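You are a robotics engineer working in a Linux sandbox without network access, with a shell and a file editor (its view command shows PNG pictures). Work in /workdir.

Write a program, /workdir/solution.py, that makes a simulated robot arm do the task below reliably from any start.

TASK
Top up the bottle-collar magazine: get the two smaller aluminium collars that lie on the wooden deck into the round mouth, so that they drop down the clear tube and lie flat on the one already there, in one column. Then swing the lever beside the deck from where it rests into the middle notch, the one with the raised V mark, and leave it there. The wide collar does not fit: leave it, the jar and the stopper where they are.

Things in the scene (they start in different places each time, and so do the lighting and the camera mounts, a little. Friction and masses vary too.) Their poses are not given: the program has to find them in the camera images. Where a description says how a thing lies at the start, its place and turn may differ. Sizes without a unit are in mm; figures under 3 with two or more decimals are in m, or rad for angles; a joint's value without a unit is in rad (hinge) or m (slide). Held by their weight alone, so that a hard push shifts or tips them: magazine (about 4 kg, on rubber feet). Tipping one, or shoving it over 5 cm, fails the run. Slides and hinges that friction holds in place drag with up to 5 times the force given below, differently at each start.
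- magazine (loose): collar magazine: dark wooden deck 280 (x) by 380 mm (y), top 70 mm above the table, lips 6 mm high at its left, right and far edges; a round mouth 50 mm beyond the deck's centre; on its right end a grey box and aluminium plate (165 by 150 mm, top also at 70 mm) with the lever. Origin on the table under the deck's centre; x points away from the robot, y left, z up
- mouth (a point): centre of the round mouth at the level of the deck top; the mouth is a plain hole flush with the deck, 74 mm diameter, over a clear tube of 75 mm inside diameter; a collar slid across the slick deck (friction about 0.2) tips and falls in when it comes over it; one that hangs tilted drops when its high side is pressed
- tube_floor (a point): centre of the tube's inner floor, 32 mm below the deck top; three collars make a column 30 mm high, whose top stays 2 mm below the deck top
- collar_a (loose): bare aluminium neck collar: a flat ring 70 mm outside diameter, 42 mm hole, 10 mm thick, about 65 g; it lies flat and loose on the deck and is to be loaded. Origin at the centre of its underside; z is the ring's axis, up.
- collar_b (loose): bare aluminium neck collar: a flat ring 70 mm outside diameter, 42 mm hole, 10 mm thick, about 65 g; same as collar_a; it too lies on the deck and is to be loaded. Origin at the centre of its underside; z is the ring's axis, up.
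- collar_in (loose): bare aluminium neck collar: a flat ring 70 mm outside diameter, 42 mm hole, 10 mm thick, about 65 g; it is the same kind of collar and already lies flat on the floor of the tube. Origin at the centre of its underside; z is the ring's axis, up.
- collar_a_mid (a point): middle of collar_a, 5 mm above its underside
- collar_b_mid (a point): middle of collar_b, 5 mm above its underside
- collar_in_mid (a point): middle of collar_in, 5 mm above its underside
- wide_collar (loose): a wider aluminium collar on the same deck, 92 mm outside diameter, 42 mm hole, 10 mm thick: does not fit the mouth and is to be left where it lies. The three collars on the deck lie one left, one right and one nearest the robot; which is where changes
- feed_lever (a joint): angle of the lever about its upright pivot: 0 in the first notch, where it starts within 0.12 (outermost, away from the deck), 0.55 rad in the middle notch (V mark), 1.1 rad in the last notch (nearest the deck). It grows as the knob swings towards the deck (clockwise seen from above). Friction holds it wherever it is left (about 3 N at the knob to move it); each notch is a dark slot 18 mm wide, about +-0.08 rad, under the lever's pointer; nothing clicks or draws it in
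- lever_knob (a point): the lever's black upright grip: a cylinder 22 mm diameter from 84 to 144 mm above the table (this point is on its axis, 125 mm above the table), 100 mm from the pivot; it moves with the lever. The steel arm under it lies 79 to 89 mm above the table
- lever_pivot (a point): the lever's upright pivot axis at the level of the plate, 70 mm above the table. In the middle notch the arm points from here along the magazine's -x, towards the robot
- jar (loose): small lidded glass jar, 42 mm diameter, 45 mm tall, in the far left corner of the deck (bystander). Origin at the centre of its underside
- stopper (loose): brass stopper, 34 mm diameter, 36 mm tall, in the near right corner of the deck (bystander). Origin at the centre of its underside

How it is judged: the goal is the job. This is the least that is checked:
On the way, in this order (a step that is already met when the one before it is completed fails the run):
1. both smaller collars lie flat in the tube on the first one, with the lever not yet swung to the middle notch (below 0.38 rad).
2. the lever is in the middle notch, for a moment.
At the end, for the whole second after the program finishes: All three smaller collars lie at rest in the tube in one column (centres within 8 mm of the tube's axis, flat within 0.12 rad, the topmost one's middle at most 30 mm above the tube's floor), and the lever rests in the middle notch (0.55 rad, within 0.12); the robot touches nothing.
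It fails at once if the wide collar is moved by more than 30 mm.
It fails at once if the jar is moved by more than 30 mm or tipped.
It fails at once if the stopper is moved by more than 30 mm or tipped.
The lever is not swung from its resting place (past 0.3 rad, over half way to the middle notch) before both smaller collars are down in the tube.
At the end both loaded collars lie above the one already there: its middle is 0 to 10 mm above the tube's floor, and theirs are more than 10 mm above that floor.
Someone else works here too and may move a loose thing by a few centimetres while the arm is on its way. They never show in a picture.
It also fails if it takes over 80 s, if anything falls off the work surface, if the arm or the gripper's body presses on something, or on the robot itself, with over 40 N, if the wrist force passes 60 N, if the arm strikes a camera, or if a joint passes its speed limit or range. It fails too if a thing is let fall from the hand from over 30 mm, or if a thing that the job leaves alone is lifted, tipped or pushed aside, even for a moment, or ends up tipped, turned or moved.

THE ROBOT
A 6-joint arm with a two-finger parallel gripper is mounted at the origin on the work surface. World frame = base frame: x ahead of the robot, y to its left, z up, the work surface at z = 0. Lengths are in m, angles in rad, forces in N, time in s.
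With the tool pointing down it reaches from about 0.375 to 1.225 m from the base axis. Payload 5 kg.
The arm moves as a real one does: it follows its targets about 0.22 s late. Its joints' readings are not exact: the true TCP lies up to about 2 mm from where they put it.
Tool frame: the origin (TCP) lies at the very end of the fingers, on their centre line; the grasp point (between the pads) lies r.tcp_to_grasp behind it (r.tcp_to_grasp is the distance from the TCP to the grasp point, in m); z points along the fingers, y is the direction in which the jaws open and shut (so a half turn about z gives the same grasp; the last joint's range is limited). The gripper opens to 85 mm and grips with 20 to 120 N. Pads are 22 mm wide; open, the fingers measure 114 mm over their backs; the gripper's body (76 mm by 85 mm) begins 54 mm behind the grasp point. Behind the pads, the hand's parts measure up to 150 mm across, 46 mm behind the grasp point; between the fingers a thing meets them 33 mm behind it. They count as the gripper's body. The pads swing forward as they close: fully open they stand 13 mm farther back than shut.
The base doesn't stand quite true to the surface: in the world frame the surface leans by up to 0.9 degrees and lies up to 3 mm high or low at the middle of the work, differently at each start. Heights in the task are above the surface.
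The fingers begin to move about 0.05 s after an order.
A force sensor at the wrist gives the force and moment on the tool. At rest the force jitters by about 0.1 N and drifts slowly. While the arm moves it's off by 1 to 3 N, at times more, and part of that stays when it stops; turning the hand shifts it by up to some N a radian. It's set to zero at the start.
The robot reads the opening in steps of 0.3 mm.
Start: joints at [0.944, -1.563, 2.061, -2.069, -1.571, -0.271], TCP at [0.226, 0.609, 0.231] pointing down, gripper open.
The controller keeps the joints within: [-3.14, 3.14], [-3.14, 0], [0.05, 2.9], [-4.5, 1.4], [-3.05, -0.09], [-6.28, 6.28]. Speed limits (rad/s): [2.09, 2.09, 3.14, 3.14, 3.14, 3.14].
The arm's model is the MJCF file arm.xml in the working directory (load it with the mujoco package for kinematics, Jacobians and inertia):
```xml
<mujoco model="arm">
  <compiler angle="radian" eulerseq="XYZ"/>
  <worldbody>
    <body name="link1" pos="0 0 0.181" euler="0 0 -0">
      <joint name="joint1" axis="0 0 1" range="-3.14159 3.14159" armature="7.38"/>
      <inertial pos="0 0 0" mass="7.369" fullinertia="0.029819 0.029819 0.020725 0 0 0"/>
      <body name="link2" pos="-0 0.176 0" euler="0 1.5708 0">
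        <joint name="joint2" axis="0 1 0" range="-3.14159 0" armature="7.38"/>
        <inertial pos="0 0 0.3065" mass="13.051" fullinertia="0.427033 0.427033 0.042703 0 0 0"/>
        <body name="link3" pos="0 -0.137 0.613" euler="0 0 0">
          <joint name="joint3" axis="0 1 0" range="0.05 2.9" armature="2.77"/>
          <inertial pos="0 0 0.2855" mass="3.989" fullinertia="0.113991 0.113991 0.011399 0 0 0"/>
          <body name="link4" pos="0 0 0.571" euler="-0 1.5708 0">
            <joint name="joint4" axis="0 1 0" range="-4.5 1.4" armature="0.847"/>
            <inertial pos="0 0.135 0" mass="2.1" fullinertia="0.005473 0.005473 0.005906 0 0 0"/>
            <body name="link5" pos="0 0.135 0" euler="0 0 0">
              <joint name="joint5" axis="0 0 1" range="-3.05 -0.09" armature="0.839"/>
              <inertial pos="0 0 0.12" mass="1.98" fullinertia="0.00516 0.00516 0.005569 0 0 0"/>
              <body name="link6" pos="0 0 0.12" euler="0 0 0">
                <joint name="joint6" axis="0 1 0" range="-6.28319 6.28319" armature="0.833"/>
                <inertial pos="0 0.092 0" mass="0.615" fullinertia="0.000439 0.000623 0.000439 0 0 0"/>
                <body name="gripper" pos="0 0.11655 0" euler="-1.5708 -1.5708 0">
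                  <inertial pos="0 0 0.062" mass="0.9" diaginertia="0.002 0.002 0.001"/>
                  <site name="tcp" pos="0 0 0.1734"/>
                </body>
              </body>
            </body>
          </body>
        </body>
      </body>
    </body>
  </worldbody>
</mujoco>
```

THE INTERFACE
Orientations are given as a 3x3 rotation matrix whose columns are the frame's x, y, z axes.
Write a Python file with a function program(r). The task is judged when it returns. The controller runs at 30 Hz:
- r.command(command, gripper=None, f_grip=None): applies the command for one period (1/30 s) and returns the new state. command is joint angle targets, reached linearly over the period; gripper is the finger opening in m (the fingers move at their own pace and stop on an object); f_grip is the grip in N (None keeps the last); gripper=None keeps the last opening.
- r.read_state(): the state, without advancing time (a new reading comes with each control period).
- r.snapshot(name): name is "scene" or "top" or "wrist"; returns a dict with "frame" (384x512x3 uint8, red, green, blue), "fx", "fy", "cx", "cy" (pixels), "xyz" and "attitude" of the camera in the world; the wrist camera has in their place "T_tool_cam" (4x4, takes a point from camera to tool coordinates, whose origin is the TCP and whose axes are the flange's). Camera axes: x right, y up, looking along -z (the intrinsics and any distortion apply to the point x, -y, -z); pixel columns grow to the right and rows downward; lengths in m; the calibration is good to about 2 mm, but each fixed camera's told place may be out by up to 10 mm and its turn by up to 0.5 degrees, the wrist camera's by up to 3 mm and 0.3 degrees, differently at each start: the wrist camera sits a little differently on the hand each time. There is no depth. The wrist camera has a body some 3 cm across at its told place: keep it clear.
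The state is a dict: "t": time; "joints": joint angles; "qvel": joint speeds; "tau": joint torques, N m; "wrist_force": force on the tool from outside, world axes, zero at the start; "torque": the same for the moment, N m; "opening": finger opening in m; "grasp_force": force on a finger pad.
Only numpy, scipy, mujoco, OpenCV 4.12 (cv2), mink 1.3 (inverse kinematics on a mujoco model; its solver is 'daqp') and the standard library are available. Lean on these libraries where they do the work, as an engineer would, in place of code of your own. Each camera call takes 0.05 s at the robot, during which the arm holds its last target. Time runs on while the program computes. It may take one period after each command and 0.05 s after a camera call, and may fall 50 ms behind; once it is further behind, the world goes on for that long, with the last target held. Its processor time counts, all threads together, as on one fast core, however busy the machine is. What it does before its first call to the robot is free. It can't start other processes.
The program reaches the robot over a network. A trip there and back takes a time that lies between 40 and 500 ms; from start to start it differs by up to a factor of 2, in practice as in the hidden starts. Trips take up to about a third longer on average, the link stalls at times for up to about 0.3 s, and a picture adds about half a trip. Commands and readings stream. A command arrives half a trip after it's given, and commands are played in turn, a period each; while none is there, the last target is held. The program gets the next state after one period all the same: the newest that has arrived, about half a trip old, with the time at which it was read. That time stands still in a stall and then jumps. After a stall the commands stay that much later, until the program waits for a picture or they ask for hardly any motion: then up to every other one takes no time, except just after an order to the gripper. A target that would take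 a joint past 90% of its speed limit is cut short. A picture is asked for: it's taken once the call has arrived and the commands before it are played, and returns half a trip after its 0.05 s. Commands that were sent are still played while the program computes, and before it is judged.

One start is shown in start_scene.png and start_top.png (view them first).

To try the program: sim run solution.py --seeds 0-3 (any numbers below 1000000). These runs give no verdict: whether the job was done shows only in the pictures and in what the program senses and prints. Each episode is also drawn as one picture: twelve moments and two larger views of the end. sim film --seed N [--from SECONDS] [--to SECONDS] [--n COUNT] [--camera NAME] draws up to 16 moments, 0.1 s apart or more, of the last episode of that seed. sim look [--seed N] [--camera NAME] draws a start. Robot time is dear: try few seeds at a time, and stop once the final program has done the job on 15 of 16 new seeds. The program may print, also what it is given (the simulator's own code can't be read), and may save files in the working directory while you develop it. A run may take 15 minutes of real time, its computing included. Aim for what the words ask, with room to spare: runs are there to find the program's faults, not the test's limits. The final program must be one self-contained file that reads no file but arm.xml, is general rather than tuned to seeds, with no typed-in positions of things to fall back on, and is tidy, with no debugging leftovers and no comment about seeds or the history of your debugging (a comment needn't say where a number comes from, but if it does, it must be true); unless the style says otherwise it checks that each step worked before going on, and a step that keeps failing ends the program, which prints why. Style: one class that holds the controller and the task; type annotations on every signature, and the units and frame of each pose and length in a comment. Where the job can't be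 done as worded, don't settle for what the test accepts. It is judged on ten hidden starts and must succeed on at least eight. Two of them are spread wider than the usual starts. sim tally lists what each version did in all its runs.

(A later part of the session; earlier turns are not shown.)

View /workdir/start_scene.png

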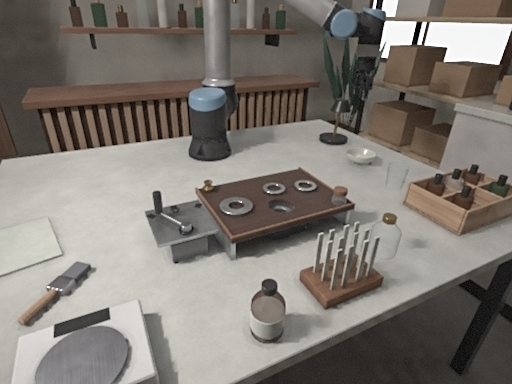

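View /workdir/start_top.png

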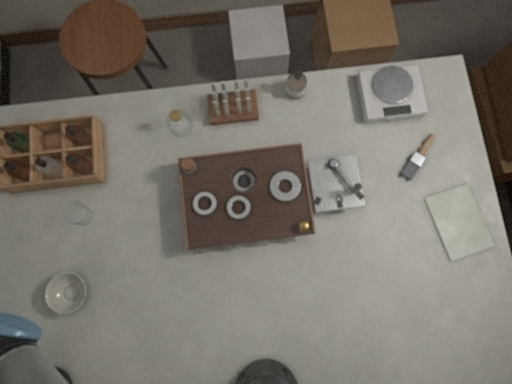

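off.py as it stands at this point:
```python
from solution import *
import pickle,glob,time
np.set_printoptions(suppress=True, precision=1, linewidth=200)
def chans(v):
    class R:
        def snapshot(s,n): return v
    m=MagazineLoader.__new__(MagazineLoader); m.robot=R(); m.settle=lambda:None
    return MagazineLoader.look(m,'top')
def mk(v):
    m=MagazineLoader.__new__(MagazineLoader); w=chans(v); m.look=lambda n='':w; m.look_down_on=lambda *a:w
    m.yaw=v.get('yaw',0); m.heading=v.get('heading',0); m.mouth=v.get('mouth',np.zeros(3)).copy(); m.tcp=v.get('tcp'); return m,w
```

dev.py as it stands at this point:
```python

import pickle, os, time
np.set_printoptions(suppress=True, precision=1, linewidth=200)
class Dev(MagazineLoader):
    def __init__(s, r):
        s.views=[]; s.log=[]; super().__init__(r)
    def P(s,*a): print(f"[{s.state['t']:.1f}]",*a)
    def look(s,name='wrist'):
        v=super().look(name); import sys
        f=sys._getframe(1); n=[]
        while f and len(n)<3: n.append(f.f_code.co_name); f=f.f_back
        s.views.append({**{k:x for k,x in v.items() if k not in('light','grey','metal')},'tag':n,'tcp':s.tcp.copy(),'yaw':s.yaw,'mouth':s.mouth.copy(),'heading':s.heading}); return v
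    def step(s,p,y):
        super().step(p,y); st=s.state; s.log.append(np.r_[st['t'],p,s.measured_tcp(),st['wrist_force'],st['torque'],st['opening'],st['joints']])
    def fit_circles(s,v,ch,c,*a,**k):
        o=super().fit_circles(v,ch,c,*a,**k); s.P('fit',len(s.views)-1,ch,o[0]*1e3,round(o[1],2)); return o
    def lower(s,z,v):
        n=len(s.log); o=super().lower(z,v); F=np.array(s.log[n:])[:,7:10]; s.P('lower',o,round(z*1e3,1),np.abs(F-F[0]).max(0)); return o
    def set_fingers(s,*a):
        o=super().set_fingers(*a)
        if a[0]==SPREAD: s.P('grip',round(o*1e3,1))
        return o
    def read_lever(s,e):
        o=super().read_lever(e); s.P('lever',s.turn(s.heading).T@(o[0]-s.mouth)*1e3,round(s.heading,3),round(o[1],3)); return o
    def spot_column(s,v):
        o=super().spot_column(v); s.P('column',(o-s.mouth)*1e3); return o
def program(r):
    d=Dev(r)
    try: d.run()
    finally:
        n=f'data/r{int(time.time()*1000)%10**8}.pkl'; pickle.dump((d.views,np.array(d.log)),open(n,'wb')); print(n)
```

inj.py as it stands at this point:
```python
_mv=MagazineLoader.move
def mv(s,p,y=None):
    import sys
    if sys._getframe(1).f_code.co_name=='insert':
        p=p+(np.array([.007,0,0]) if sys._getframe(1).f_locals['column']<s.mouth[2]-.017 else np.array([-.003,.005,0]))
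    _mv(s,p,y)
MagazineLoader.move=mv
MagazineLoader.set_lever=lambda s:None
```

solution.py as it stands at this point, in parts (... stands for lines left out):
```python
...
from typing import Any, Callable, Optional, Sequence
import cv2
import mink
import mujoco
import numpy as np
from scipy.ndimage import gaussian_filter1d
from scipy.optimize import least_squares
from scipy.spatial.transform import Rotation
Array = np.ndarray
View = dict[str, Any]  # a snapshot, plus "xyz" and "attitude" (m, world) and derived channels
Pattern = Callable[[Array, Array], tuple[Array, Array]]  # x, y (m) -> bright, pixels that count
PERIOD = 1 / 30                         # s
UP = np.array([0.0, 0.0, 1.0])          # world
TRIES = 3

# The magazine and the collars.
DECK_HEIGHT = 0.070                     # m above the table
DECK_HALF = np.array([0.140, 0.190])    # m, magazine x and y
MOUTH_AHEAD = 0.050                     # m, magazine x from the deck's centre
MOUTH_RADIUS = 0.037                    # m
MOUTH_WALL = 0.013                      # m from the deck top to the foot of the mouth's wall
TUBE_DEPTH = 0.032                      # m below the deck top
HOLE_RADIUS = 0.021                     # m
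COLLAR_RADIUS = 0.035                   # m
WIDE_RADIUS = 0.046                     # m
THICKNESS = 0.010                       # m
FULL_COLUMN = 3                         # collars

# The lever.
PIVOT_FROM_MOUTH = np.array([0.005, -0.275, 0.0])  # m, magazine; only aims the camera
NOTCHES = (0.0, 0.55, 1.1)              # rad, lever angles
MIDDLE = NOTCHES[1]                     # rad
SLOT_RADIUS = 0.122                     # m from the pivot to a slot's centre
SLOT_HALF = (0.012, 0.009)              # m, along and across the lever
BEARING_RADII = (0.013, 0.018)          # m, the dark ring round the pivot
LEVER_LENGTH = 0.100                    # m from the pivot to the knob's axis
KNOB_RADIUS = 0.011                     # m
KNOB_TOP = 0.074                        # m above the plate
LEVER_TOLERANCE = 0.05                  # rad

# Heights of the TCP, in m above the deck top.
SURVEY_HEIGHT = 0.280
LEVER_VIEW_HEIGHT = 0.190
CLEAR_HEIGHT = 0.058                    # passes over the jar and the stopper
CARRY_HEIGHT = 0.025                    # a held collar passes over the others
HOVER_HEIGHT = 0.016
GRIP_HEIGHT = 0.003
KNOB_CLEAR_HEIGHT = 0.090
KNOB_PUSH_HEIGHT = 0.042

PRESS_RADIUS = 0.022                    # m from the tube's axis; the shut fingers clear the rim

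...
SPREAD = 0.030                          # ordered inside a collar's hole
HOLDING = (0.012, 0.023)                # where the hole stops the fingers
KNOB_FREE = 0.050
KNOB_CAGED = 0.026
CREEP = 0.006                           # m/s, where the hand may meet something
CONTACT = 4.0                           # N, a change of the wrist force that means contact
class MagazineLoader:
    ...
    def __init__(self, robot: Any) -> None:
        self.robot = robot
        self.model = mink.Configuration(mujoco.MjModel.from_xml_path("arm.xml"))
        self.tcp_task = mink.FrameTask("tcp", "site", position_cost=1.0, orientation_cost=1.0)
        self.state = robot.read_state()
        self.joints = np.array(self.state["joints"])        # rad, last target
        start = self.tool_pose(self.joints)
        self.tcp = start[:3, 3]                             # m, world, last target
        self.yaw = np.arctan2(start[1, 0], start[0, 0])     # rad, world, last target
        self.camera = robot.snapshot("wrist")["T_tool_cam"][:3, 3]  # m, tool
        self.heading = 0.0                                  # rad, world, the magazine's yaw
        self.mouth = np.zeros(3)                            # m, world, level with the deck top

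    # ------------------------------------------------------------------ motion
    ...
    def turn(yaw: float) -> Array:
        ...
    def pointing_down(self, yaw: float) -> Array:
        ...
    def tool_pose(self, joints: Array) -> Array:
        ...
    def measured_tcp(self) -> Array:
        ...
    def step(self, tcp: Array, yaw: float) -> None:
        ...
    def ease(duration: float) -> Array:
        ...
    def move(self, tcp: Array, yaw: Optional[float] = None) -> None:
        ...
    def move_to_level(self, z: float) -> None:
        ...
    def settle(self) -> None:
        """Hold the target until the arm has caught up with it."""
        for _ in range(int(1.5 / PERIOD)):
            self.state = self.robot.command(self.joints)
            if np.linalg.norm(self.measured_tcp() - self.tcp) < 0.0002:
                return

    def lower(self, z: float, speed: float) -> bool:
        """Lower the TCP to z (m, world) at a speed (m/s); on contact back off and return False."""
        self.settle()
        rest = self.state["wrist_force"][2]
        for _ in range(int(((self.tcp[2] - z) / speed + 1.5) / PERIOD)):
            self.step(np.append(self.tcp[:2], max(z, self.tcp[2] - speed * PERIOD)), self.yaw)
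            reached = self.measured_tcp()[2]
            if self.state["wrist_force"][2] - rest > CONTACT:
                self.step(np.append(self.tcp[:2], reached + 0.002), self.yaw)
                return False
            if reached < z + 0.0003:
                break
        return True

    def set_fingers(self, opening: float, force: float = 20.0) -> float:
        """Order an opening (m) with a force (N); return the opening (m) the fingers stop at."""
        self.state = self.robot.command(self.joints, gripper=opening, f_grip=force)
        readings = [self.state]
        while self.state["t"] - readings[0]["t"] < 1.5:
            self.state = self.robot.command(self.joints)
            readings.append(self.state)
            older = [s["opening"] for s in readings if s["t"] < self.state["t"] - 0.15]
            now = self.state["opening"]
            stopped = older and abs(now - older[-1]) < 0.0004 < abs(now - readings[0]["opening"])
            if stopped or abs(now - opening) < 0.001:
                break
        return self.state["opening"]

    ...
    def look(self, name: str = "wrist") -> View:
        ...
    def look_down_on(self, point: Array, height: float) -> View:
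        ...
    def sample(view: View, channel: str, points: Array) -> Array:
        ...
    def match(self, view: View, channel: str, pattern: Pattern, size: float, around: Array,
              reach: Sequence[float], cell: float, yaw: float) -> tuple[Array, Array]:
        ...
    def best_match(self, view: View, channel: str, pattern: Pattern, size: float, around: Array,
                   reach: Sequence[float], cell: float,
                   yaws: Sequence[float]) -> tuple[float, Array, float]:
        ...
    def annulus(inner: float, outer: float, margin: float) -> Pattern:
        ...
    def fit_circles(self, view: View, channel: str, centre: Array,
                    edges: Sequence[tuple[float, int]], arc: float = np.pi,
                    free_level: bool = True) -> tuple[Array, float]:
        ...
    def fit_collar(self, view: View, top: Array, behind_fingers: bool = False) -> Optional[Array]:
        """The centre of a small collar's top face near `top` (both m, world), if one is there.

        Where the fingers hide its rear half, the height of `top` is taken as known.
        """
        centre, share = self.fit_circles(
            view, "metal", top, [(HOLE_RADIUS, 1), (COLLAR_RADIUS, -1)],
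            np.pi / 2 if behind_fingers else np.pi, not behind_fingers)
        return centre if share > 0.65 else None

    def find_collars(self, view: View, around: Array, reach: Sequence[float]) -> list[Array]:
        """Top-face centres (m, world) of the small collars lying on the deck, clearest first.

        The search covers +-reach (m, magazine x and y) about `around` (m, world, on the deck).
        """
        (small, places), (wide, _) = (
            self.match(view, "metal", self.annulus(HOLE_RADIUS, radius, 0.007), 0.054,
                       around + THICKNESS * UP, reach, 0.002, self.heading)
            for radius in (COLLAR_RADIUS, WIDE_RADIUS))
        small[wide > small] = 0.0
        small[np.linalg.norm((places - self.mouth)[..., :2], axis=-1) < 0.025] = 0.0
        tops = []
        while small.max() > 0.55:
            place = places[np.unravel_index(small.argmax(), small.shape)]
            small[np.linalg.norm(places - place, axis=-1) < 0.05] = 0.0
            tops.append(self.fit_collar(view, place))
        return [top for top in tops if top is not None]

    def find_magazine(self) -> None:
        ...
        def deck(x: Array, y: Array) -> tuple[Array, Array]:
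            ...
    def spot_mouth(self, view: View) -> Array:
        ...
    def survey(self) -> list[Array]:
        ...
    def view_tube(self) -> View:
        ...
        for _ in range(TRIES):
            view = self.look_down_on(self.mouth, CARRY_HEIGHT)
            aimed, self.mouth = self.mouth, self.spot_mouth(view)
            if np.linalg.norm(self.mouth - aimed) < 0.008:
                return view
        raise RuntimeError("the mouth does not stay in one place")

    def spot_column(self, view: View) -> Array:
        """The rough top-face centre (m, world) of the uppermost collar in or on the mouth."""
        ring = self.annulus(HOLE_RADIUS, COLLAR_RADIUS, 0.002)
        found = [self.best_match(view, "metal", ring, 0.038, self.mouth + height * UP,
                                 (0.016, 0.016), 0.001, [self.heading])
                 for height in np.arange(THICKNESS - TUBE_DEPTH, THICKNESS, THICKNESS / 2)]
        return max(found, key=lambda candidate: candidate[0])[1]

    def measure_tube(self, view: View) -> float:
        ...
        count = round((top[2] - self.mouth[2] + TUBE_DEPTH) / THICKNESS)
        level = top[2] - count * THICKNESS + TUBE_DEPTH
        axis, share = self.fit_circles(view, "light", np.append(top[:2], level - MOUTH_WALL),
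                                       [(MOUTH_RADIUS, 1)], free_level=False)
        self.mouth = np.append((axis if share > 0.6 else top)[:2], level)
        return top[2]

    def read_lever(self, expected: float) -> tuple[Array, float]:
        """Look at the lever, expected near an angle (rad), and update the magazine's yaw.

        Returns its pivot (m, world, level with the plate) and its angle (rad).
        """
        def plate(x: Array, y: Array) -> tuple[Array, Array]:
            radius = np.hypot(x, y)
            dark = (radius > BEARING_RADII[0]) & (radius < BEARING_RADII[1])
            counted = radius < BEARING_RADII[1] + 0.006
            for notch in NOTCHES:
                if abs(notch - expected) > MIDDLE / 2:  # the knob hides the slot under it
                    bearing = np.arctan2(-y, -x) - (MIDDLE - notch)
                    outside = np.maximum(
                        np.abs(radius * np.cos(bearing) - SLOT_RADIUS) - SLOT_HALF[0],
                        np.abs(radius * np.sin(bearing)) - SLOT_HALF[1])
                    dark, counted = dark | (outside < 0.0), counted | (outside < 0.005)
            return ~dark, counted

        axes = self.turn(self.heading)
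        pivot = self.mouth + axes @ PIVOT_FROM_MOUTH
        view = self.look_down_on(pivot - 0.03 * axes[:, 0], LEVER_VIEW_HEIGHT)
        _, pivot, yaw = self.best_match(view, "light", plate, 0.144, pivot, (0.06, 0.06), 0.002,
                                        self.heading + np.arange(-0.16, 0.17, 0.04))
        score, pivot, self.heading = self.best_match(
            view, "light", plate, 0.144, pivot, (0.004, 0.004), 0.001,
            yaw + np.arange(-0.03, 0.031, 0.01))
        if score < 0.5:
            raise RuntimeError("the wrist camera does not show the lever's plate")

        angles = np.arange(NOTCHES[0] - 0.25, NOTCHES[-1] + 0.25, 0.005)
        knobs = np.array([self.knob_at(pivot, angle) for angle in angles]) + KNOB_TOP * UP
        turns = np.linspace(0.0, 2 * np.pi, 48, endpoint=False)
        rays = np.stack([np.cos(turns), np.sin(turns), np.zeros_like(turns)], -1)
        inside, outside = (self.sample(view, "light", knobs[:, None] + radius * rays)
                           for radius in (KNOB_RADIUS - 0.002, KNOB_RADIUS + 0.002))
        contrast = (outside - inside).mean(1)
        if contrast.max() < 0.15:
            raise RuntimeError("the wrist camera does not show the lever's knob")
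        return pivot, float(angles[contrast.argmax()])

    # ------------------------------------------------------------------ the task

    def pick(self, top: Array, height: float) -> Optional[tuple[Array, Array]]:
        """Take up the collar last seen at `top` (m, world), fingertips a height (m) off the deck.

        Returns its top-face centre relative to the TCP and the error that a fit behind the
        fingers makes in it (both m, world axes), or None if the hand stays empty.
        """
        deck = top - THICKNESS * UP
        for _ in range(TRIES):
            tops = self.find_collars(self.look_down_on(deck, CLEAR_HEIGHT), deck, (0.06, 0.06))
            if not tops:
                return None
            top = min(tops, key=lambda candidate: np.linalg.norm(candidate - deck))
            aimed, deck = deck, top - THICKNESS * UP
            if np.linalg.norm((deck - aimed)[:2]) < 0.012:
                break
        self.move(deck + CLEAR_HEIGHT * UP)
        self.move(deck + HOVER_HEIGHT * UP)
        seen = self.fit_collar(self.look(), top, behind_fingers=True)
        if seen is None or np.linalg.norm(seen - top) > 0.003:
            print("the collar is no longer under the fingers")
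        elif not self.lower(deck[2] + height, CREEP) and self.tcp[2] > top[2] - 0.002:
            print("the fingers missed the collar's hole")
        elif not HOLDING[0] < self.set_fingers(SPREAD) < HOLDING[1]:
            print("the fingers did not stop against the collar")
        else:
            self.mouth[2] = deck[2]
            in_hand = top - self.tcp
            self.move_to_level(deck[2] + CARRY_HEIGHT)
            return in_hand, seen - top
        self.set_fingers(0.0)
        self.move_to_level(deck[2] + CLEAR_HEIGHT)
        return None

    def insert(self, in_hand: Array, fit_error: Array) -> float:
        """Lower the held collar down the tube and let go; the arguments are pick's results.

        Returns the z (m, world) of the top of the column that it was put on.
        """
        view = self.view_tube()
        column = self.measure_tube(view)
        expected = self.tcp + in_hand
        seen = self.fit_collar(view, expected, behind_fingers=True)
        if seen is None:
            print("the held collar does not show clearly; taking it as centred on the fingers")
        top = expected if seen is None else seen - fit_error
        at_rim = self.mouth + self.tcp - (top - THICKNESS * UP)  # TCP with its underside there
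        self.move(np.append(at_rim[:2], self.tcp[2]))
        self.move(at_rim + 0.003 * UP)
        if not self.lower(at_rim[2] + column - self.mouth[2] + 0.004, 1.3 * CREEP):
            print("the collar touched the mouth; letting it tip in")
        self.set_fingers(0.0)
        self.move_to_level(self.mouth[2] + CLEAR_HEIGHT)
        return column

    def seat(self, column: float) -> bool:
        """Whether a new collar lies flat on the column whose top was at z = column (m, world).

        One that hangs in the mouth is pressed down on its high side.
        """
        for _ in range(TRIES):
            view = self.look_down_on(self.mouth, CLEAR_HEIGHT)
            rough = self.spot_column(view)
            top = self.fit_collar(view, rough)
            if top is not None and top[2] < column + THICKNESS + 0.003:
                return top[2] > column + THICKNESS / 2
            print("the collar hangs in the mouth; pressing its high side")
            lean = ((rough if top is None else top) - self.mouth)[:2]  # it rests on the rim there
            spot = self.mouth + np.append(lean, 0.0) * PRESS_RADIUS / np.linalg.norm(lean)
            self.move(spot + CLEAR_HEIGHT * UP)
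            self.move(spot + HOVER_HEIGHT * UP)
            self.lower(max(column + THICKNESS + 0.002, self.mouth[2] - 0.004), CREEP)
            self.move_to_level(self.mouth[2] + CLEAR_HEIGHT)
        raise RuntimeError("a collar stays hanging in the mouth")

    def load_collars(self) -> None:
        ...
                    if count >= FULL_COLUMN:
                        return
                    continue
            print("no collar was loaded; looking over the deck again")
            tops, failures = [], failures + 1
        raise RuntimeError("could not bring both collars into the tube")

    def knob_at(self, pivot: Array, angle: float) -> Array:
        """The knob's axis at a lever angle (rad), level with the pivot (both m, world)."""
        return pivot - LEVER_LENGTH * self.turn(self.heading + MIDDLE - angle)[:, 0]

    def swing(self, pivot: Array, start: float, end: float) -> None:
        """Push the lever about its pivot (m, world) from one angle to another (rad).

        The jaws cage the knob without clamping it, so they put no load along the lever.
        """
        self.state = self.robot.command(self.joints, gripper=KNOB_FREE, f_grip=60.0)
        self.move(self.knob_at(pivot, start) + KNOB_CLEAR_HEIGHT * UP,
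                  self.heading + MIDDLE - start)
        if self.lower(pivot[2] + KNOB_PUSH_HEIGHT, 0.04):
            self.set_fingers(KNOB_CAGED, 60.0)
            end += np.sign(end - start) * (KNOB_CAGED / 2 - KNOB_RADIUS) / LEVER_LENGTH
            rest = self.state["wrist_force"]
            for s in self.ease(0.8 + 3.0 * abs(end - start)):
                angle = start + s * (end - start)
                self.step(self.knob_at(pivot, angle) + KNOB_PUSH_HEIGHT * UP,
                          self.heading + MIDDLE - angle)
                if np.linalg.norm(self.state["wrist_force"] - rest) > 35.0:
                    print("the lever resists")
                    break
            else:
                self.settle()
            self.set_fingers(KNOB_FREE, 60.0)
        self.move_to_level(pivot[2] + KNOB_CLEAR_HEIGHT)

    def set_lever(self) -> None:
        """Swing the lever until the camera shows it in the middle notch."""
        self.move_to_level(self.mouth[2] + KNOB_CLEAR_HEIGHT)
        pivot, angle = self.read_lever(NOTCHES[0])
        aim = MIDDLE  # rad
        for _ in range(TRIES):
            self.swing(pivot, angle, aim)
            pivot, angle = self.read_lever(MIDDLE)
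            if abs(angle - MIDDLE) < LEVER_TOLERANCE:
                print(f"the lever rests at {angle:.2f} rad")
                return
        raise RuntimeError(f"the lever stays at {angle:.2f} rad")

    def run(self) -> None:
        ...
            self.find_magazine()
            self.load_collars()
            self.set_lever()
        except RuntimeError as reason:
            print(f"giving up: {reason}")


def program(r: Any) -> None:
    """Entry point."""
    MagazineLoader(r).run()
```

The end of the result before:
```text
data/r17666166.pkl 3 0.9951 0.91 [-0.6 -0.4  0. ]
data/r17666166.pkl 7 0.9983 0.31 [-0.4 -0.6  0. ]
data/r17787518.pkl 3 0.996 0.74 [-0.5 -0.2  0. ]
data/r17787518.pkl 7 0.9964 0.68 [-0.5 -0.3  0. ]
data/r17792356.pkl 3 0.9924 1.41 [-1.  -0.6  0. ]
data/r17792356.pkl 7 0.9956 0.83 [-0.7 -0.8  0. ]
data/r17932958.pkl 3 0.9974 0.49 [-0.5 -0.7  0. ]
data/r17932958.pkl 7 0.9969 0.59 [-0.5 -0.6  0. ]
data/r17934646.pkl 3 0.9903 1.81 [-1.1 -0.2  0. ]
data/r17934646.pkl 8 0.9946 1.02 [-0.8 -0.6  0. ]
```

```bash
cd /workdir; python - <<'E'
s=open('solution.py').read()
def rep(a,b):
    global s
    assert a in s,a; s=s.replace(a,b,1)
rep("MOUTH_WALL = 0.013","MOUTH_WALL = 0.014")
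rep("WIDE_RADIUS =","FACETING = 0.995                        # mean radius of a collar's faceted edge over the nominal\nWIDE_RADIUS =")
rep("[(HOLE_RADIUS, 1), (COLLAR_RADIUS, -1)]","[(FACETING * HOLE_RADIUS, 1), (FACETING * COLLAR_RADIUS, -1)]")
rep("HOVER_HEIGHT = 0.016","HOVER_HEIGHT = 0.017")
rep('''            if top is not None and top[2] < column + THICKNESS + 0.003:
                return top[2] > column + THICKNESS / 2
''','''            if top is not None and np.linalg.norm((top - self.mouth)[:2]) < 0.004:
                if abs(top[2] - column - THICKNESS) < 0.003:
                    return True
                if abs(top[2] - column) < 0.003:
                    return False
''')
rep("lean = ((rough if top is None else top) - self.mouth)[:2]","lean = ((rough if top is None else top) - self.mouth)[:2]")
rep("def lower(self, z: float, speed: float) -> bool:","def lower(self, z: float, speed: float, limit: float = CONTACT) -> bool:")
rep('''"""Lower the TCP to z (m, world) at a speed (m/s); on contact back off and return False."""''','''"""Lower the TCP to z (m, world) at a speed (m/s).

        If the wrist force rises by more than the limit (N), back off and return False.
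        """''')
rep("- rest > CONTACT","- rest > limit")
rep("self.mouth[2] - 0.004), CREEP)","self.mouth[2] - 0.004), CREEP, 10.0)")
open('solution.py','w').write(s)
d=open('dev.py').read().replace("def lower(s,z,v)","def lower(s,z,*v)").replace("lower(z,v)","lower(z,*v)")
open('dev.py','w').write(d)
E
sed -i 's/\[-.003,.005,0\]/[-.004,.007,0]/' inj.py
cat solution.py dev.py inj.py > x.py; sim run x.py --seeds 3,5
```

```text
seed 3: ran (50.99 s, 0.25 s of it while the program computed)
  peaks (forces smoothed over 0.04 s; joint_speed as a share of its limit): {'wrist_N': 13.45, 'joint_speed': 0.44}
  printed:
    [3.6] fit 1 metal [473.8 -42.5  74.3] 0.96
    [3.6] fit 1 metal [384.9 177.7  75.7] 0.92
    [5.6] fit 2 metal [473.2 -43.   77.3] 0.98
    [7.5] fit 3 metal [472.6 -43.4  77.3] 1.0
    [10.3] lower True 70.3 [0.6 0.8 0.5]
    [10.8] grip 25.2
    the fingers did not stop against the collar
    no collar was loaded; looking over the deck again
    [13.7] fit 4 metal [384.9 177.7  76.2] 0.92
    [13.7] fit 4 metal [474.7 -53.4  74. ] 0.96
    [15.7] fit 5 metal [474.1 -54.   77.2] 0.98
    [17.7] fit 6 metal [473.5 -54.4  77.2] 1.0
    [20.7] lower True 69.2 [0.7 0.7 0.5]
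    [21.1] grip 18.9
    [23.1] column [  0.  -1. -22.]
    [23.1] fit 7 metal [499.8  60.8  46.2] 0.98
    [23.1] fit 7 light [500.7  60.9  54.2] 1.0
    [23.1] fit 7 metal [424.3  82.1 100.2] 0.84
    [25.8] lower False 52.2 [1.1 0.5 6.3]
    the collar touched the mouth; letting it tip in
    [28.0] column [  5.   -0.8 -22. ]
    [28.0] fit 8 metal [504.4  61.5  60.1] 0.63
    the collar hangs in the mouth; pressing its high side
    [33.9] lower True 64.2 [1.2 0.7 4.9]
    [35.9] column [ -1.   1. -22.]
    [35.9] fit 9 metal [499.8  62.4  55.1] 0.73
    2 collars lie flat in the tube
    [37.6] fit 10 metal [385.1 177.   77.1] 0.99
    [39.6] fit 11 metal [384.9 176.2  77.1] 0.99
    [42.6] lower True 69.1 [0.5 0.8 0.7]
    [43.0] grip 19.2
    [44.9] column [ -1.   1. -22.]
    [44.9] fit 12 metal [500.2  62.4  56.3] 0.84
    [44.9] fit 12 light [500.7  60.9  54.3] 0.97
    [44.9] fit 12 metal [425.5  81.3 100.1] 0.77
    [47.3] lower False 62.3 [2.2 0.2 7.8]
    the collar touched the mouth; letting it tip in
    [49.5] column [-1. -0. -7.]
    [49.5] fit 13 metal [500.   61.   66.9] 0.84
    3 collars lie flat in the tube
    data/r18080444.pkl
seed 5: ran (53.86 s, 0.32 s of it while the program computed)
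  peaks (forces smoothed over 0.04 s; joint_speed as a share of its limit): {'wrist_N': 20.96, 'joint_speed': 0.37}
  printed:
    [3.3] fit 1 metal [380.5 199.5  76.3] 0.96
    [3.3] fit 1 metal [475.3  82.3  77.4] 0.94
    [5.4] fit 2 metal [474.7  82.   79.1] 0.96
    [7.4] fit 3 metal [474.5  81.6  79.1] 1.0
    [10.2] lower True 72.1 [0.8 0.8 0.9]
    [10.7] grip 16.9
    [12.6] column [ -1.2  -1.9 -22. ]
    [12.6] fit 4 metal [513.3 184.1  48.1] 0.97
    [12.6] fit 4 light [514.5 184.2  56.1] 1.0
    [12.6] fit 4 metal [444.  215.8 101.1] 0.81
    [15.2] lower False 55.1 [1.9 0.4 5.8]
    the collar touched the mouth; letting it tip in
    [17.5] column [  7.   -0.7 -22. ]
    [17.5] fit 5 metal [522.3 187.1  47.6] 0.68
    the collar hangs in the mouth; pressing its high side
    [23.4] lower True 66.1 [0.7 0.7 0.7]
    [25.4] column [ -0.9   1.1 -22. ]
    [25.4] fit 6 metal [512.7 185.2  48.3] 0.79
    no collar was loaded; looking over the deck again
    [27.4] fit 7 metal [380.9 199.5  77.8] 0.97
    [29.4] fit 8 metal [380.8 199.3  80. ] 0.98
    [31.4] fit 9 metal [380.6 198.9  80. ] 1.0
    [34.4] lower False 72.0 [ 4.7  0.6 10.8]
    [34.8] grip 16.9
    [36.5] column [ -1.    0.1 -17. ]
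    [36.5] fit 10 metal [512.9 185.3  49.7] 0.81
    [36.5] fit 10 light [514.5 184.5  57.7] 0.99
    [36.5] fit 10 metal [443.9 216.5  99.9] 0.79
    [39.7] lower False 58.7 [1.4 0.6 7.8]
    the collar touched the mouth; letting it tip in
    [42.0] column [ 6.1  0.4 -2. ]
    [42.0] fit 11 metal [519.9 184.9  77.8] 0.85
    the collar hangs in the mouth; pressing its high side
    [47.5] lower False 67.7 [ 3.   0.8 15.2]
    [49.5] column [ -1.2  -1.9 -12. ]
    [49.5] fit 12 metal [513.2 182.4  61.4] 0.69
    2 collars lie flat in the tube
    no collar was loaded; looking over the deck again
    no collar was loaded; looking over the deck again
    giving up: could not bring both collars into the tube
    data/r18090295.pkl
seed 3 drawn, picture: /workdir/pics/film_14_3.png
seed 5 drawn, picture: /workdir/pics/film_14_5.png
2 run
```

```bash
cd /workdir; python -c "
from off import *
r=[]
for f,ii in (('18080444',(8,9,12,13)),('18090295',(5,6,10,11)),('18090295',(12,12,4,4))):
    s,l=pickle.load(open(f'data/r{f}.pkl','rb'))
    r.append(np.hstack([cv2.resize(s[i]['frame'][0:180,168:348,::-1],None,fx=2.4,fy=2.4,interpolation=cv2.INTER_CUBIC) for i in ii]))
cv2.imwrite('/tmp/m.png',np.vstack(r))"
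```

View /tmp/m.png

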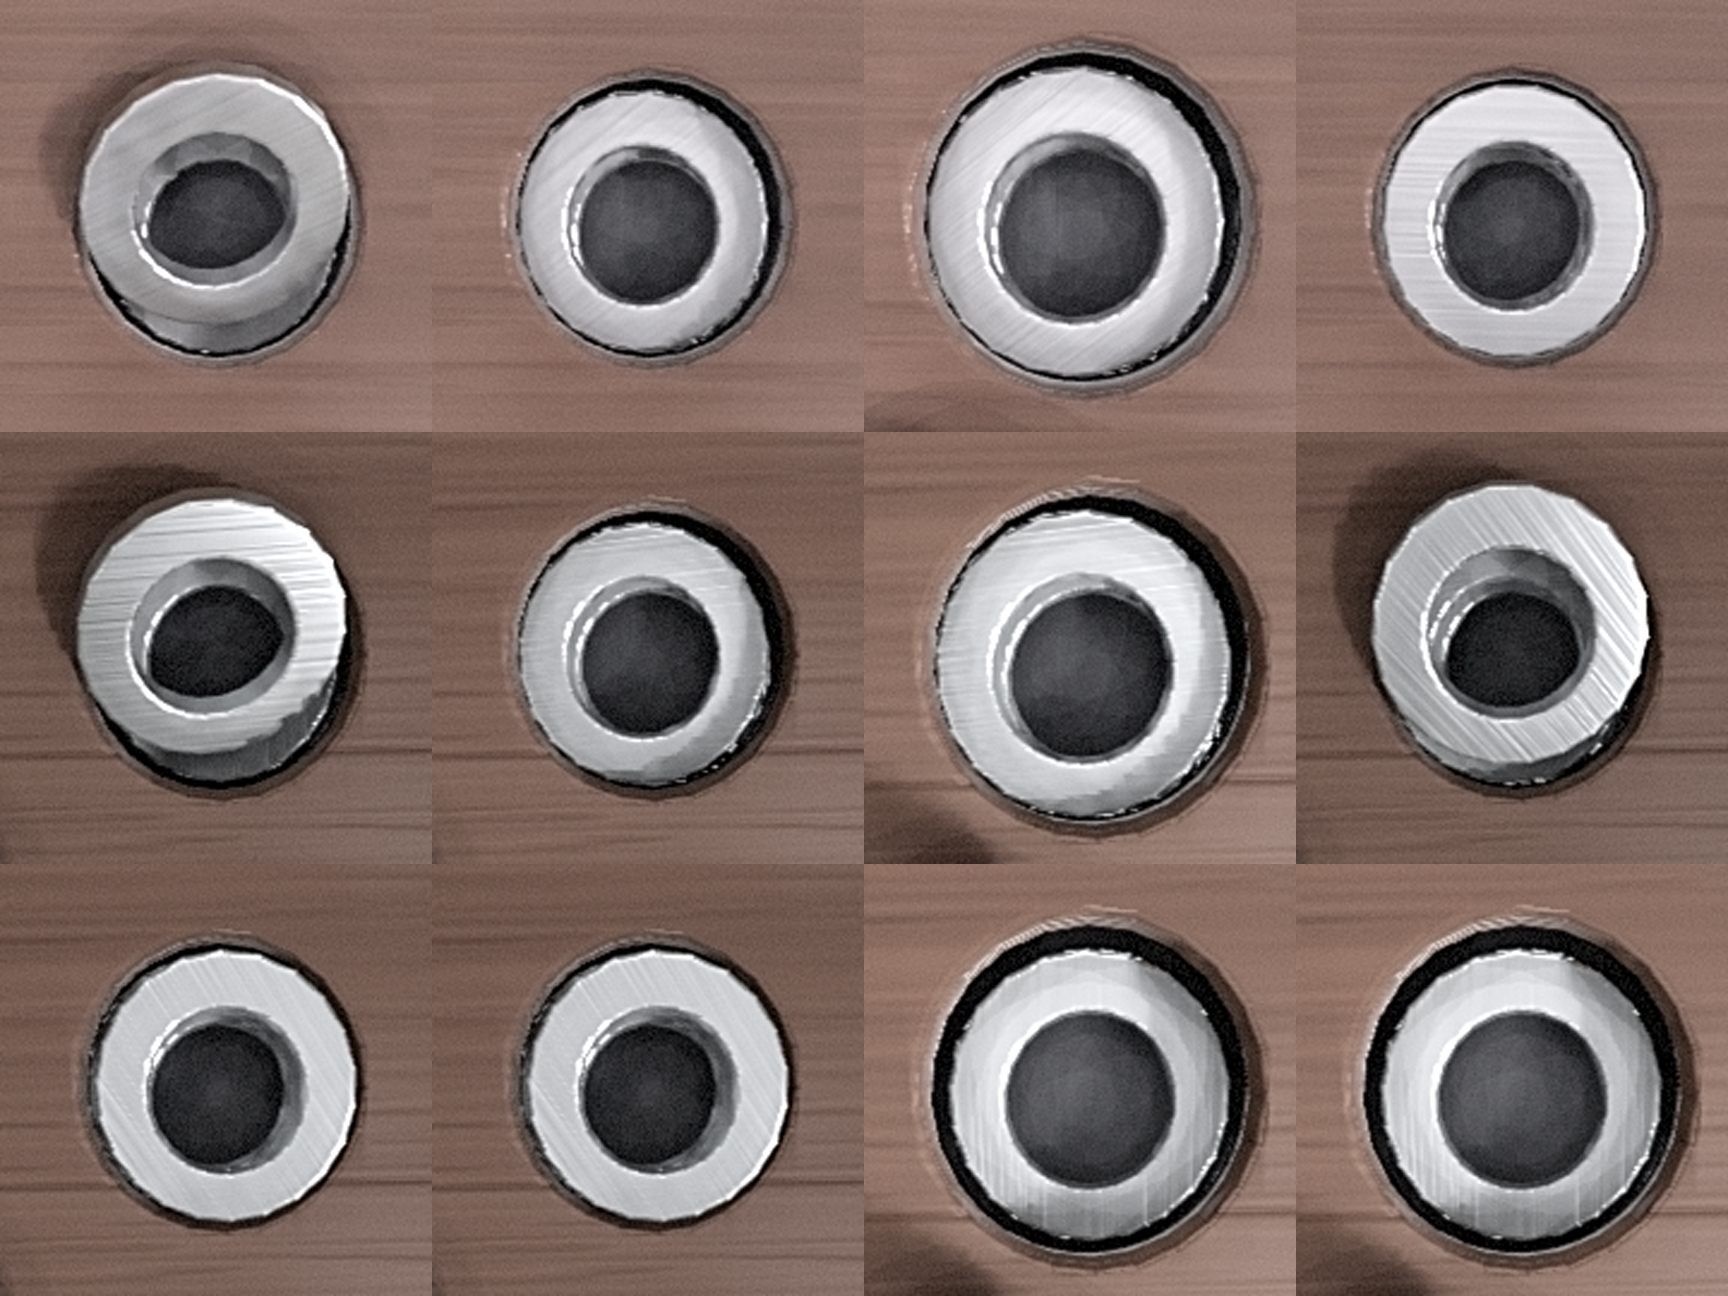

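```bash
cd /workdir; cat > col.py <<'E'
from off import *
import sys
for f in sorted(glob.glob('data/r*.pkl')):
    s,l=pickle.load(open(f,'rb')); ax=None
    for i,v in enumerate(s):
        if v['tag'][1] in('view_tube','seat'):
            m,w=mk(v)
            if ax is None: m.mouth=m.spot_mouth(w); m.measure_tube(w); ax=m.mouth.copy(); print(f)
            m.mouth=ax.copy(); o=[]
            for ch in('metal','light'):
                r=m.spot_column(w)
                c,sh=m.fit_circles(w,ch,np.r_[r[:2],ax[2]-.012],[(.035*.995,-1)]); o+=[(c-ax)*1e3,round(sh,2)]
            print('  ',i,*o)
E
python col.py
```

```text
data/r17666166.pkl
   4 [ -0.7  -0.2 -24. ] 1.0 [ -0.7  -0.2 -24. ] 1.0
   5 [ -0.7   0.3 -13.3] 0.99 [ -0.7   0.3 -13.7] 0.99
   8 [ -0.6   0.3 -12.9] 1.0 [ -0.6   0.3 -13. ] 0.99
   9 [-0.5 -0.4 -3.8] 1.0 [-0.5 -0.4 -4.1] 1.0
data/r17787518.pkl
   4 [  0.2   0.7 -22.6] 1.0 [  0.2   0.7 -22.5] 1.0
   5 [ -1.3   1.3 -12.8] 0.97 [ -1.3   1.3 -12.9] 0.97
   8 [ -1.2   1.3 -13.1] 0.94 [ -1.2   1.3 -13.2] 0.96
   9 [-1.1  0.7 -3.6] 0.99 [-1.   0.6 -4.1] 1.0
data/r17792356.pkl
   4 [  0.5   0.9 -22.4] 1.0 [  0.5   0.9 -22.3] 1.0
   5 [  1.   -1.1 -11.8] 1.0 [  0.9  -1.1 -11.9] 1.0
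   8 [  1.   -1.4 -11.9] 1.0 [  1.   -1.4 -12. ] 1.0
   9 [-0.2 -1.4 -1.6] 1.0 [-0.2 -1.3 -2. ] 1.0
data/r17932958.pkl
   4 [  0.2  -0.2 -23.2] 0.96 [  0.2  -0.2 -23.2] 0.96
   5 [  0.4   1.6 -13.2] 1.0 [  0.4   1.6 -13.4] 1.0
   8 [  0.5   1.6 -13. ] 1.0 [  0.5   1.5 -13.2] 1.0
   9 [ 1.5  0.3 -3.5] 0.97 [ 1.5  0.2 -4. ] 0.98
data/r17934646.pkl
   4 [ -0.8  -0.1 -23.1] 1.0 [ -0.8  -0.1 -23.1] 0.99
   5 [ 1.4  1.1 -0. ] 0.7 [ 1.8 -0.2 -0.2] 0.64
   9 [ 2.7 -0.4 -0.1] 0.58 [ 2.4  0.7 -0.9] 0.69
data/r18080444.pkl
   7 [ -0.8  -0.1 -23. ] 0.99 [ -0.8  -0.1 -22.9] 0.99
   8 [ 1.7  0.1 -0.1] 0.71 [ 1.7 -0.1 -0.4] 0.64
   9 [ -0.9   1.4 -12.7] 0.91 [ -0.9   1.4 -13. ] 0.93
   12 [ -0.5   1.3 -13.5] 0.96 [ -0.6   1.3 -13.7] 0.94
   13 [-0.5 -0.  -4.4] 0.87 [-0.4 -0.  -4.9] 0.94
data/r18090295.pkl
   4 [ -1.1  -0.1 -22.5] 1.0 [ -1.1  -0.1 -22.6] 1.0
   5 [2.8 0.8 1. ] 0.6 [2.8 0.7 0.8] 0.63
   6 [ -0.7   1.5 -12.8] 0.88 [ -0.7   1.5 -12.9] 0.88
   10 [ -0.6   1.5 -12.7] 0.93 [ -0.6   1.5 -13.1] 0.93
   11 [ 4.6  0.7 10.2] 0.64 [4.5 0.6 9. ] 0.73
   12 [-1.1 -1.9 -2. ] 0.9 [-1.1 -1.9 -3. ] 0.93
```

```bash
cd /workdir; python - <<'E'
s=open('solution.py').read()
def rep(a,b):
    global s
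    assert a in s,a; s=s.replace(a,b,1)
def cut(a,b,new):
    global s
    i=s.index(a); j=s.index(b,i); s=s[:i]+new+s[j:]
rep("MOUTH_WALL = 0.014","MOUTH_WALL = 0.013")
rep("HOVER_HEIGHT = 0.017\nGRIP_HEIGHT = 0.003\n","PRESS_HEIGHT = 0.018                    # above a collar that hangs in the mouth\nHOVER_HEIGHT = 0.016                    # above a collar that lies on the deck\n")
cut("CREEP = ","CONTACT =",'''# How far, in m, the target may run ahead of the measured TCP on the way down. The arm is stiff
# (some 25 N a mm) and its readings come late, so this is what bounds the force of a touch.
LEAD_RIGID = 0.0013                     # the fingertips will meet the deck
LEAD_YIELDING = 0.0025                  # a collar gives way first
LEAD_FREE = 0.012                       # there is ample room
BACK_OFF = 0.002                        # m, the rise after a touch
''')
rep("        self.mouth = np.zeros(3)                            # m, world, level with the deck top\n",
"        self.mouth = np.zeros(3)                            # m, world, level with the deck top\n        self.count = 1                                      # collars in the tube\n")
cut("    def lower(","    def set_fingers",'''    def lower(self, z: float, lead: float, limit: float = CONTACT) -> bool:
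        """Lower the TCP to z (m, world), the target at most a lead (m) below the measured TCP.

        If the wrist force rises by more than the limit (N), back off and return False.
        """
        self.settle()
        rest = self.state["wrist_force"][2]
        for _ in range(int(15.0 / PERIOD)):
            reached = self.measured_tcp()[2]
            if self.state["wrist_force"][2] - rest > limit:
                self.step(np.append(self.tcp[:2], reached + BACK_OFF), self.yaw)
                self.settle()
                return False
            if reached < z + 0.0005:
                return True
            target = max(z, reached - lead, self.tcp[2] - lead / 8)
            self.step(np.append(self.tcp[:2], target), self.yaw)
        raise RuntimeError("the arm does not follow its target down")

''')
rep("        return [top for top in tops if top is not None]","        return [top for top in tops\n                if top is not None and abs(top[2] - around[2] - THICKNESS) < 0.015]")
cut("    def spot_column","    def read_lever",'''    def fit_column(self, view: View) -> tuple[Array, bool]:
        """The uppermost collar in the mouth: its top-face centre (m, world) and if it looks round.

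        Only its outer edge is fitted, since the lower collars show through its hole.
        """
        _, rough, _ = self.best_match(
            view, "metal", self.annulus(HOLE_RADIUS, COLLAR_RADIUS, 0.002), 0.038,
            self.mouth - MOUTH_WALL * UP, (0.016, 0.016), 0.001, [self.heading])
        top, share = self.fit_circles(view, "metal", rough, [(FACETING * COLLAR_RADIUS, -1)])
        return top, share > 0.7

    def column_height(self) -> float:
        """The top of the column in the tube, in m above the deck top (so negative)."""
        return self.count * THICKNESS - TUBE_DEPTH

    def measure_mouth(self, view: View) -> None:
        """Measure the mouth exactly: its level from the column, its axis from its wall's foot."""
        top, is_round = self.fit_column(view)
        level = top[2] - self.column_height()
        if not is_round or abs(level - self.mouth[2]) > 0.008:
            raise RuntimeError("the column in the tube is not as expected")
        axis, share = self.fit_circles(view, "light", np.append(top[:2], level - MOUTH_WALL),
                                       [(MOUTH_RADIUS, 1)], free_level=False)
        self.mouth = np.append((axis if share > 0.6 else top)[:2], level)

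''')
rep('''    def pick(self, top: Array, height: float) -> Optional[tuple[Array, Array]]:
        """Take up the collar last seen at `top` (m, world), fingertips a height (m) off the deck.
''','''    def pick(self, top: Array) -> Optional[tuple[Array, Array]]:
        """Take up the collar whose top-face centre was last seen at `top` (m, world).
''')
rep('''        elif not self.lower(deck[2] + height, CREEP) and self.tcp[2] > top[2] - 0.002:
            print("the fingers missed the collar's hole")
''','''        elif self.lower(deck[2] - 0.007, LEAD_RIGID) or self.tcp[2] - BACK_OFF > deck[2] + 0.006:
            print("the fingertips did not meet the deck inside the collar's hole")
''')
cut("    def insert","    def knob_at",'''    def insert(self, in_hand: Array, fit_error: Array) -> None:
        """Lower the held collar down the tube and let go; the arguments are pick's results."""
        view = self.view_tube()
        self.measure_mouth(view)
        expected = self.tcp + in_hand
        seen = self.fit_collar(view, expected, behind_fingers=True)
        if seen is None:
            print("the held collar does not show clearly; taking it as centred on the fingers")
        underside = (expected if seen is None else seen - fit_error) - THICKNESS * UP
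        at_rim = self.tcp + self.mouth - underside  # m, world, the TCP as the collar enters
        self.move(np.append(at_rim[:2], self.tcp[2]))
        self.move(at_rim + 0.004 * UP)
        if not self.lower(at_rim[2] + self.column_height() + 0.004, LEAD_YIELDING):
            print("the collar touched the mouth; letting it tip in")
        self.set_fingers(0.0)
        self.move_to_level(self.mouth[2] + CLEAR_HEIGHT)

    def seat(self) -> bool:
        """Whether one more collar now lies flat on the column; presses down one that hangs."""
        column = self.mouth[2] + self.column_height()  # m, world z
        for _ in range(TRIES):
            top, is_round = self.fit_column(self.look_down_on(self.mouth, CLEAR_HEIGHT))
            if is_round and top[2] < column + 1.4 * THICKNESS:
                return top[2] > column + 0.5 * THICKNESS
            print("the collar hangs in the mouth; pressing its high side")
            lean = np.append((top - self.mouth)[:2], 0.0)  # towards where it rests on the rim
            spot = self.mouth + PRESS_RADIUS * lean / np.linalg.norm(lean)
            self.move(spot + CLEAR_HEIGHT * UP)
            self.move(spot + PRESS_HEIGHT * UP)
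            self.lower(max(column + THICKNESS + 0.002, self.mouth[2] - 0.004), LEAD_YIELDING, 8.0)
            self.move_to_level(self.mouth[2] + CLEAR_HEIGHT)
        raise RuntimeError("a collar stays hanging in the mouth")

    def load_collars(self) -> None:
        """Bring the small collars from the deck until the column is complete."""
        tops: list[Array] = []  # m, world
        failures = 0
        while self.count < FULL_COLUMN:
            if failures > TRIES:
                raise RuntimeError("could not bring both collars into the tube")
            tops = tops or self.survey()
            grip = self.pick(tops.pop(0)) if tops else None
            if grip is not None:
                self.insert(*grip)
            if grip is not None and self.seat():
                self.count += 1
                print(f"{self.count} collars lie flat in the tube")
            else:
                print("no collar was loaded; looking over the deck again")
                tops, failures = [], failures + 1

''')
rep("KNOB_PUSH_HEIGHT, 0.04)","KNOB_PUSH_HEIGHT, LEAD_FREE, 8.0)")
rep('''                return
        raise RuntimeError(f"the lever stays''','''                return
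            aim += np.clip(MIDDLE - angle, -LEVER_TOLERANCE, LEVER_TOLERANCE)
        raise RuntimeError(f"the lever stays''')
open('solution.py','w').write(s)
d=open('dev.py').read()
i=d.index("    def spot_column"); j=d.index("def program")
d=d[:i]+'''    def fit_column(s,v):
        o=super().fit_column(v); s.P('column',(o[0]-s.mouth)*1e3,o[1]); return o
'''+d[j:]
d=d.replace("round(z*1e3,1),","round(z*1e3,1),round(s.tcp[2]*1e3,1),")
open('dev.py','w').write(d)
E
cat solution.py dev.py > x.py; sim run x.py --seeds 3,6,8,10
```

```text
seed 3: ran (53.68 s, 1.18 s of it while the program computed)
  peaks (forces smoothed over 0.04 s; joint_speed as a share of its limit): {'wrist_N': 20.91, 'joint_speed': 0.44}
  printed:
    [3.7] fit 1 metal [473.8 -42.6  74.2] 0.96
    [3.7] fit 1 metal [384.8 177.8  75.5] 0.94
    [5.7] fit 2 metal [473.2 -43.   77.3] 0.98
    [7.7] fit 3 metal [472.5 -43.4  77.3] 0.99
    [12.7] lower False 60.3 69.4 [ 4.2  1.9 10.7]
    [13.2] grip 18.9
    [15.1] fit 4 metal [500.   60.8  45.3] 1.0
    [15.1] column [ -0.2  -0.8 -22. ] True
    [15.1] fit 4 light [500.7  60.9  54.3] 1.0
    [15.1] fit 4 metal [424.3  82.1 100.2] 0.81
    [19.9] lower True 51.4 51.4 [1.1 0.7 0.7]
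    [22.2] fit 5 metal [501.2  61.3  56.1] 0.99
    [22.2] column [  0.5   0.4 -11.2] True
    2 collars lie flat in the tube
    [24.0] fit 6 metal [385.2 177.   77.1] 0.99
    [25.9] fit 7 metal [384.9 176.2  77.1] 1.0
    [31.0] lower False 60.1 69.0 [3.7 0.9 8.6]
    [31.4] grip 19.2
    [33.3] fit 8 metal [501.3  61.1  55.9] 1.0
    [33.3] column [  0.6   0.2 -11.2] True
    [33.3] fit 8 light [500.8  60.7  54.9] 0.98
    [33.3] fit 8 metal [425.4  81.4 100.2] 0.78
    [36.7] lower True 61.9 61.9 [0.5 0.3 1. ]
    [39.0] fit 9 metal [501.2  60.9  64. ] 0.92
    [39.0] column [ 0.4  0.2 -3.9] True
    3 collars lie flat in the tube
    [41.5] lever [   9. -275.    0.] 0.04 0.075
    [45.4] lower True 109.9 109.9 [1.2 0.6 0.9]
    [51.8] lever [   9. -275.    0.] 0.04 0.545
    the lever rests at 0.55 rad
    data/r18343906.pkl
seed 6: ran (53.66 s, 1.17 s of it while the program computed)
  peaks (forces smoothed over 0.04 s; joint_speed as a share of its limit): {'wrist_N': 27.71, 'joint_speed': 0.36}
  printed:
    [4.0] fit 1 metal [547.8  74.3  81.7] 0.96
    [4.0] fit 1 metal [593.6 -21.7  82.5] 0.97
    [6.0] fit 2 metal [547.9  74.   84.4] 0.99
    [7.9] fit 3 metal [547.6  73.3  84.4] 0.93
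    [13.0] lower False 67.4 75.5 [10.4  0.9 22.8]
    [13.4] grip 18.4
    [15.0] fit 4 metal [660.8  94.5  51. ] 1.0
    [15.0] column [  0.9   0.8 -23.4] True
    [15.0] fit 4 light [659.9  94.1  60. ] 1.0
    [15.0] fit 4 metal [587.5 122.7 108.3] 0.69
    [20.3] lower True 56.1 56.1 [0.9 1.  1.1]
    [22.7] fit 5 metal [659.5  94.5  61.6] 1.0
    [22.7] column [ -0.4   0.5 -11.4] True
    2 collars lie flat in the tube
    [24.4] fit 6 metal [592.5 -22.4  84.2] 0.97
    [26.3] fit 7 metal [592.4 -23.   84.2] 0.98
    [31.2] lower False 67.2 75.0 [4.  1.2 8.9]
    [31.6] grip 19.2
    [33.6] fit 8 metal [659.5  94.5  61.5] 1.0
    [33.6] column [ -0.4   0.4 -12.6] True
    [33.6] fit 8 light [659.8  94.2  60.5] 0.97
    [33.6] fit 8 metal [588.  120.7 108.3] 0.64
    the held collar does not show clearly; taking it as centred on the fingers
    [36.9] lower True 66.4 66.4 [0.7 0.4 0.5]
    [39.1] fit 9 metal [659.4  94.2  69.5] 0.99
    [39.1] column [-0.4 -0.  -4. ] True
    3 collars lie flat in the tube
    [41.7] lever [   8.5 -275.2    0. ] -0.04 0.11
    [45.6] lower True 115.5 115.5 [0.8 1.1 0.6]
    [51.8] lever [  10.7 -274.9    0. ] -0.05 0.53
    the lever rests at 0.53 rad
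    data/r18349091.pkl
seed 8: ran (54.04 s, 1.09 s of it while the program computed)
  peaks (forces smoothed over 0.04 s; joint_speed as a share of its limit): {'wrist_N': 21.68, 'joint_speed': 0.38}
  printed:
    [3.9] fit 1 metal [445.3 213.3  80.1] 0.94
    [3.9] fit 1 metal [519.8 -12.2  78.7] 0.99
    [6.0] fit 2 metal [519.  -11.9  79.8] 0.95
    [7.9] fit 3 metal [518.7 -12.   79.8] 0.96
    [13.0] lower False 62.8 72.7 [ 4.7  1.2 10.4]
    [13.4] grip 18.6
    [15.4] fit 4 metal [588.  118.1  47.4] 1.0
    [15.4] column [  2.4  -1.5 -22.4] True
    [15.4] fit 4 light [587.4 118.   56.4] 0.97
    [15.4] fit 4 metal [511.  135.2 101.9] 0.66
    [20.5] lower True 54.3 54.3 [0.7 1.  0.4]
    [22.9] fit 5 metal [586.8 118.8  57.6] 1.0
    [22.9] column [ -0.6   0.8 -11.8] True
    2 collars lie flat in the tube
    [24.7] fit 6 metal [444.5 213.7  80.5] 0.97
    [26.6] fit 7 metal [444.7 213.3  80.5] 0.98
    [31.5] lower False 63.5 72.8 [ 5.   1.1 10.9]
    [31.9] grip 18.6
    [33.8] fit 8 metal [586.9 118.8  57.7] 1.0
    [33.8] column [ -0.3  -1.2 -12.9] True
    [33.8] fit 8 light [587.4 118.   56.7] 0.92
    [33.8] fit 8 metal [511.  133.5 103.3] 0.84
    [37.2] lower True 63.9 63.9 [0.4 0.6 0.6]
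    [39.5] fit 9 metal [587.2 118.1  67.3] 1.0
    [39.5] column [-0.2  0.2 -2.4] True
    3 collars lie flat in the tube
    [42.1] lever [  10. -275.    0.] 0.12 0.125
    [46.0] lower True 111.7 111.7 [0.8 1.3 1.3]
    [52.2] lever [  10. -275.    0.] 0.12 0.56
    the lever rests at 0.56 rad
    data/r18347722.pkl
seed 10: ran (51.99 s, 1.26 s of it while the program computed)
  peaks (forces smoothed over 0.04 s; joint_speed as a share of its limit): {'wrist_N': 16.14, 'joint_speed': 0.36}
  printed:
    [4.2] fit 1 metal [567.5 112.4  79.3] 0.93
    [4.2] fit 1 metal [562.9   9.9  79.1] 0.93
    [6.5] fit 2 metal [562.    9.4  80.1] 0.98
    [8.4] fit 3 metal [561.9   8.7  80.1] 0.95
    [12.5] lower False 63.1 74.6 [ 4.7  1.4 10.8]
    [12.9] grip 18.4
    [14.7] fit 4 metal [694.1  21.1  46. ] 1.0
    [14.7] column [  0.5  -0.8 -24.2] True
    [14.7] fit 4 light [694.3  21.6  55. ] 0.97
    [14.7] fit 4 metal [625.5  59.4 100.7] 0.85
    [19.3] lower True 54.4 54.4 [0.8 0.7 0.7]
    [21.6] fit 5 metal [694.1  22.3  56.8] 1.0
    [21.6] column [ -0.2   0.7 -11.2] True
    2 collars lie flat in the tube
    [23.3] fit 6 metal [567.2 111.9  80.6] 0.99
    [25.2] fit 7 metal [567.  111.   80.6] 0.96
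    [29.6] lower False 63.6 75.1 [3.6 0.7 8.6]
    [30.0] grip 18.1
    [31.7] fit 8 metal [694.3  22.   57. ] 1.0
    [31.7] column [ -0.    0.4 -13.6] True
    [31.7] fit 8 light [694.2  21.5  56. ] 0.92
    [31.7] fit 8 metal [624.2  57.2 101. ] 0.79
    [35.2] lower True 65.6 65.6 [1.  0.9 0.7]
    [37.5] fit 9 metal [693.8  21.7  64.7] 0.99
    [37.5] column [-0.5  0.2 -4.3] True
    3 collars lie flat in the tube
    [40.0] lever [  11. -275.    0.] -0.14 0.07
    [43.9] lower True 111.0 111.0 [0.8 0.9 1.2]
    [50.2] lever [  10. -274.    0.] -0.14 0.56
    the lever rests at 0.56 rad
    data/r18345427.pkl
seed 3 drawn, picture: /workdir/pics/film_18_3.png
seed 6 drawn, picture: /workdir/pics/film_18_6.png
seed 8 drawn, picture: /workdir/pics/film_18_8.png
seed 10 drawn, picture: /workdir/pics/film_18_10.png
4 run
```

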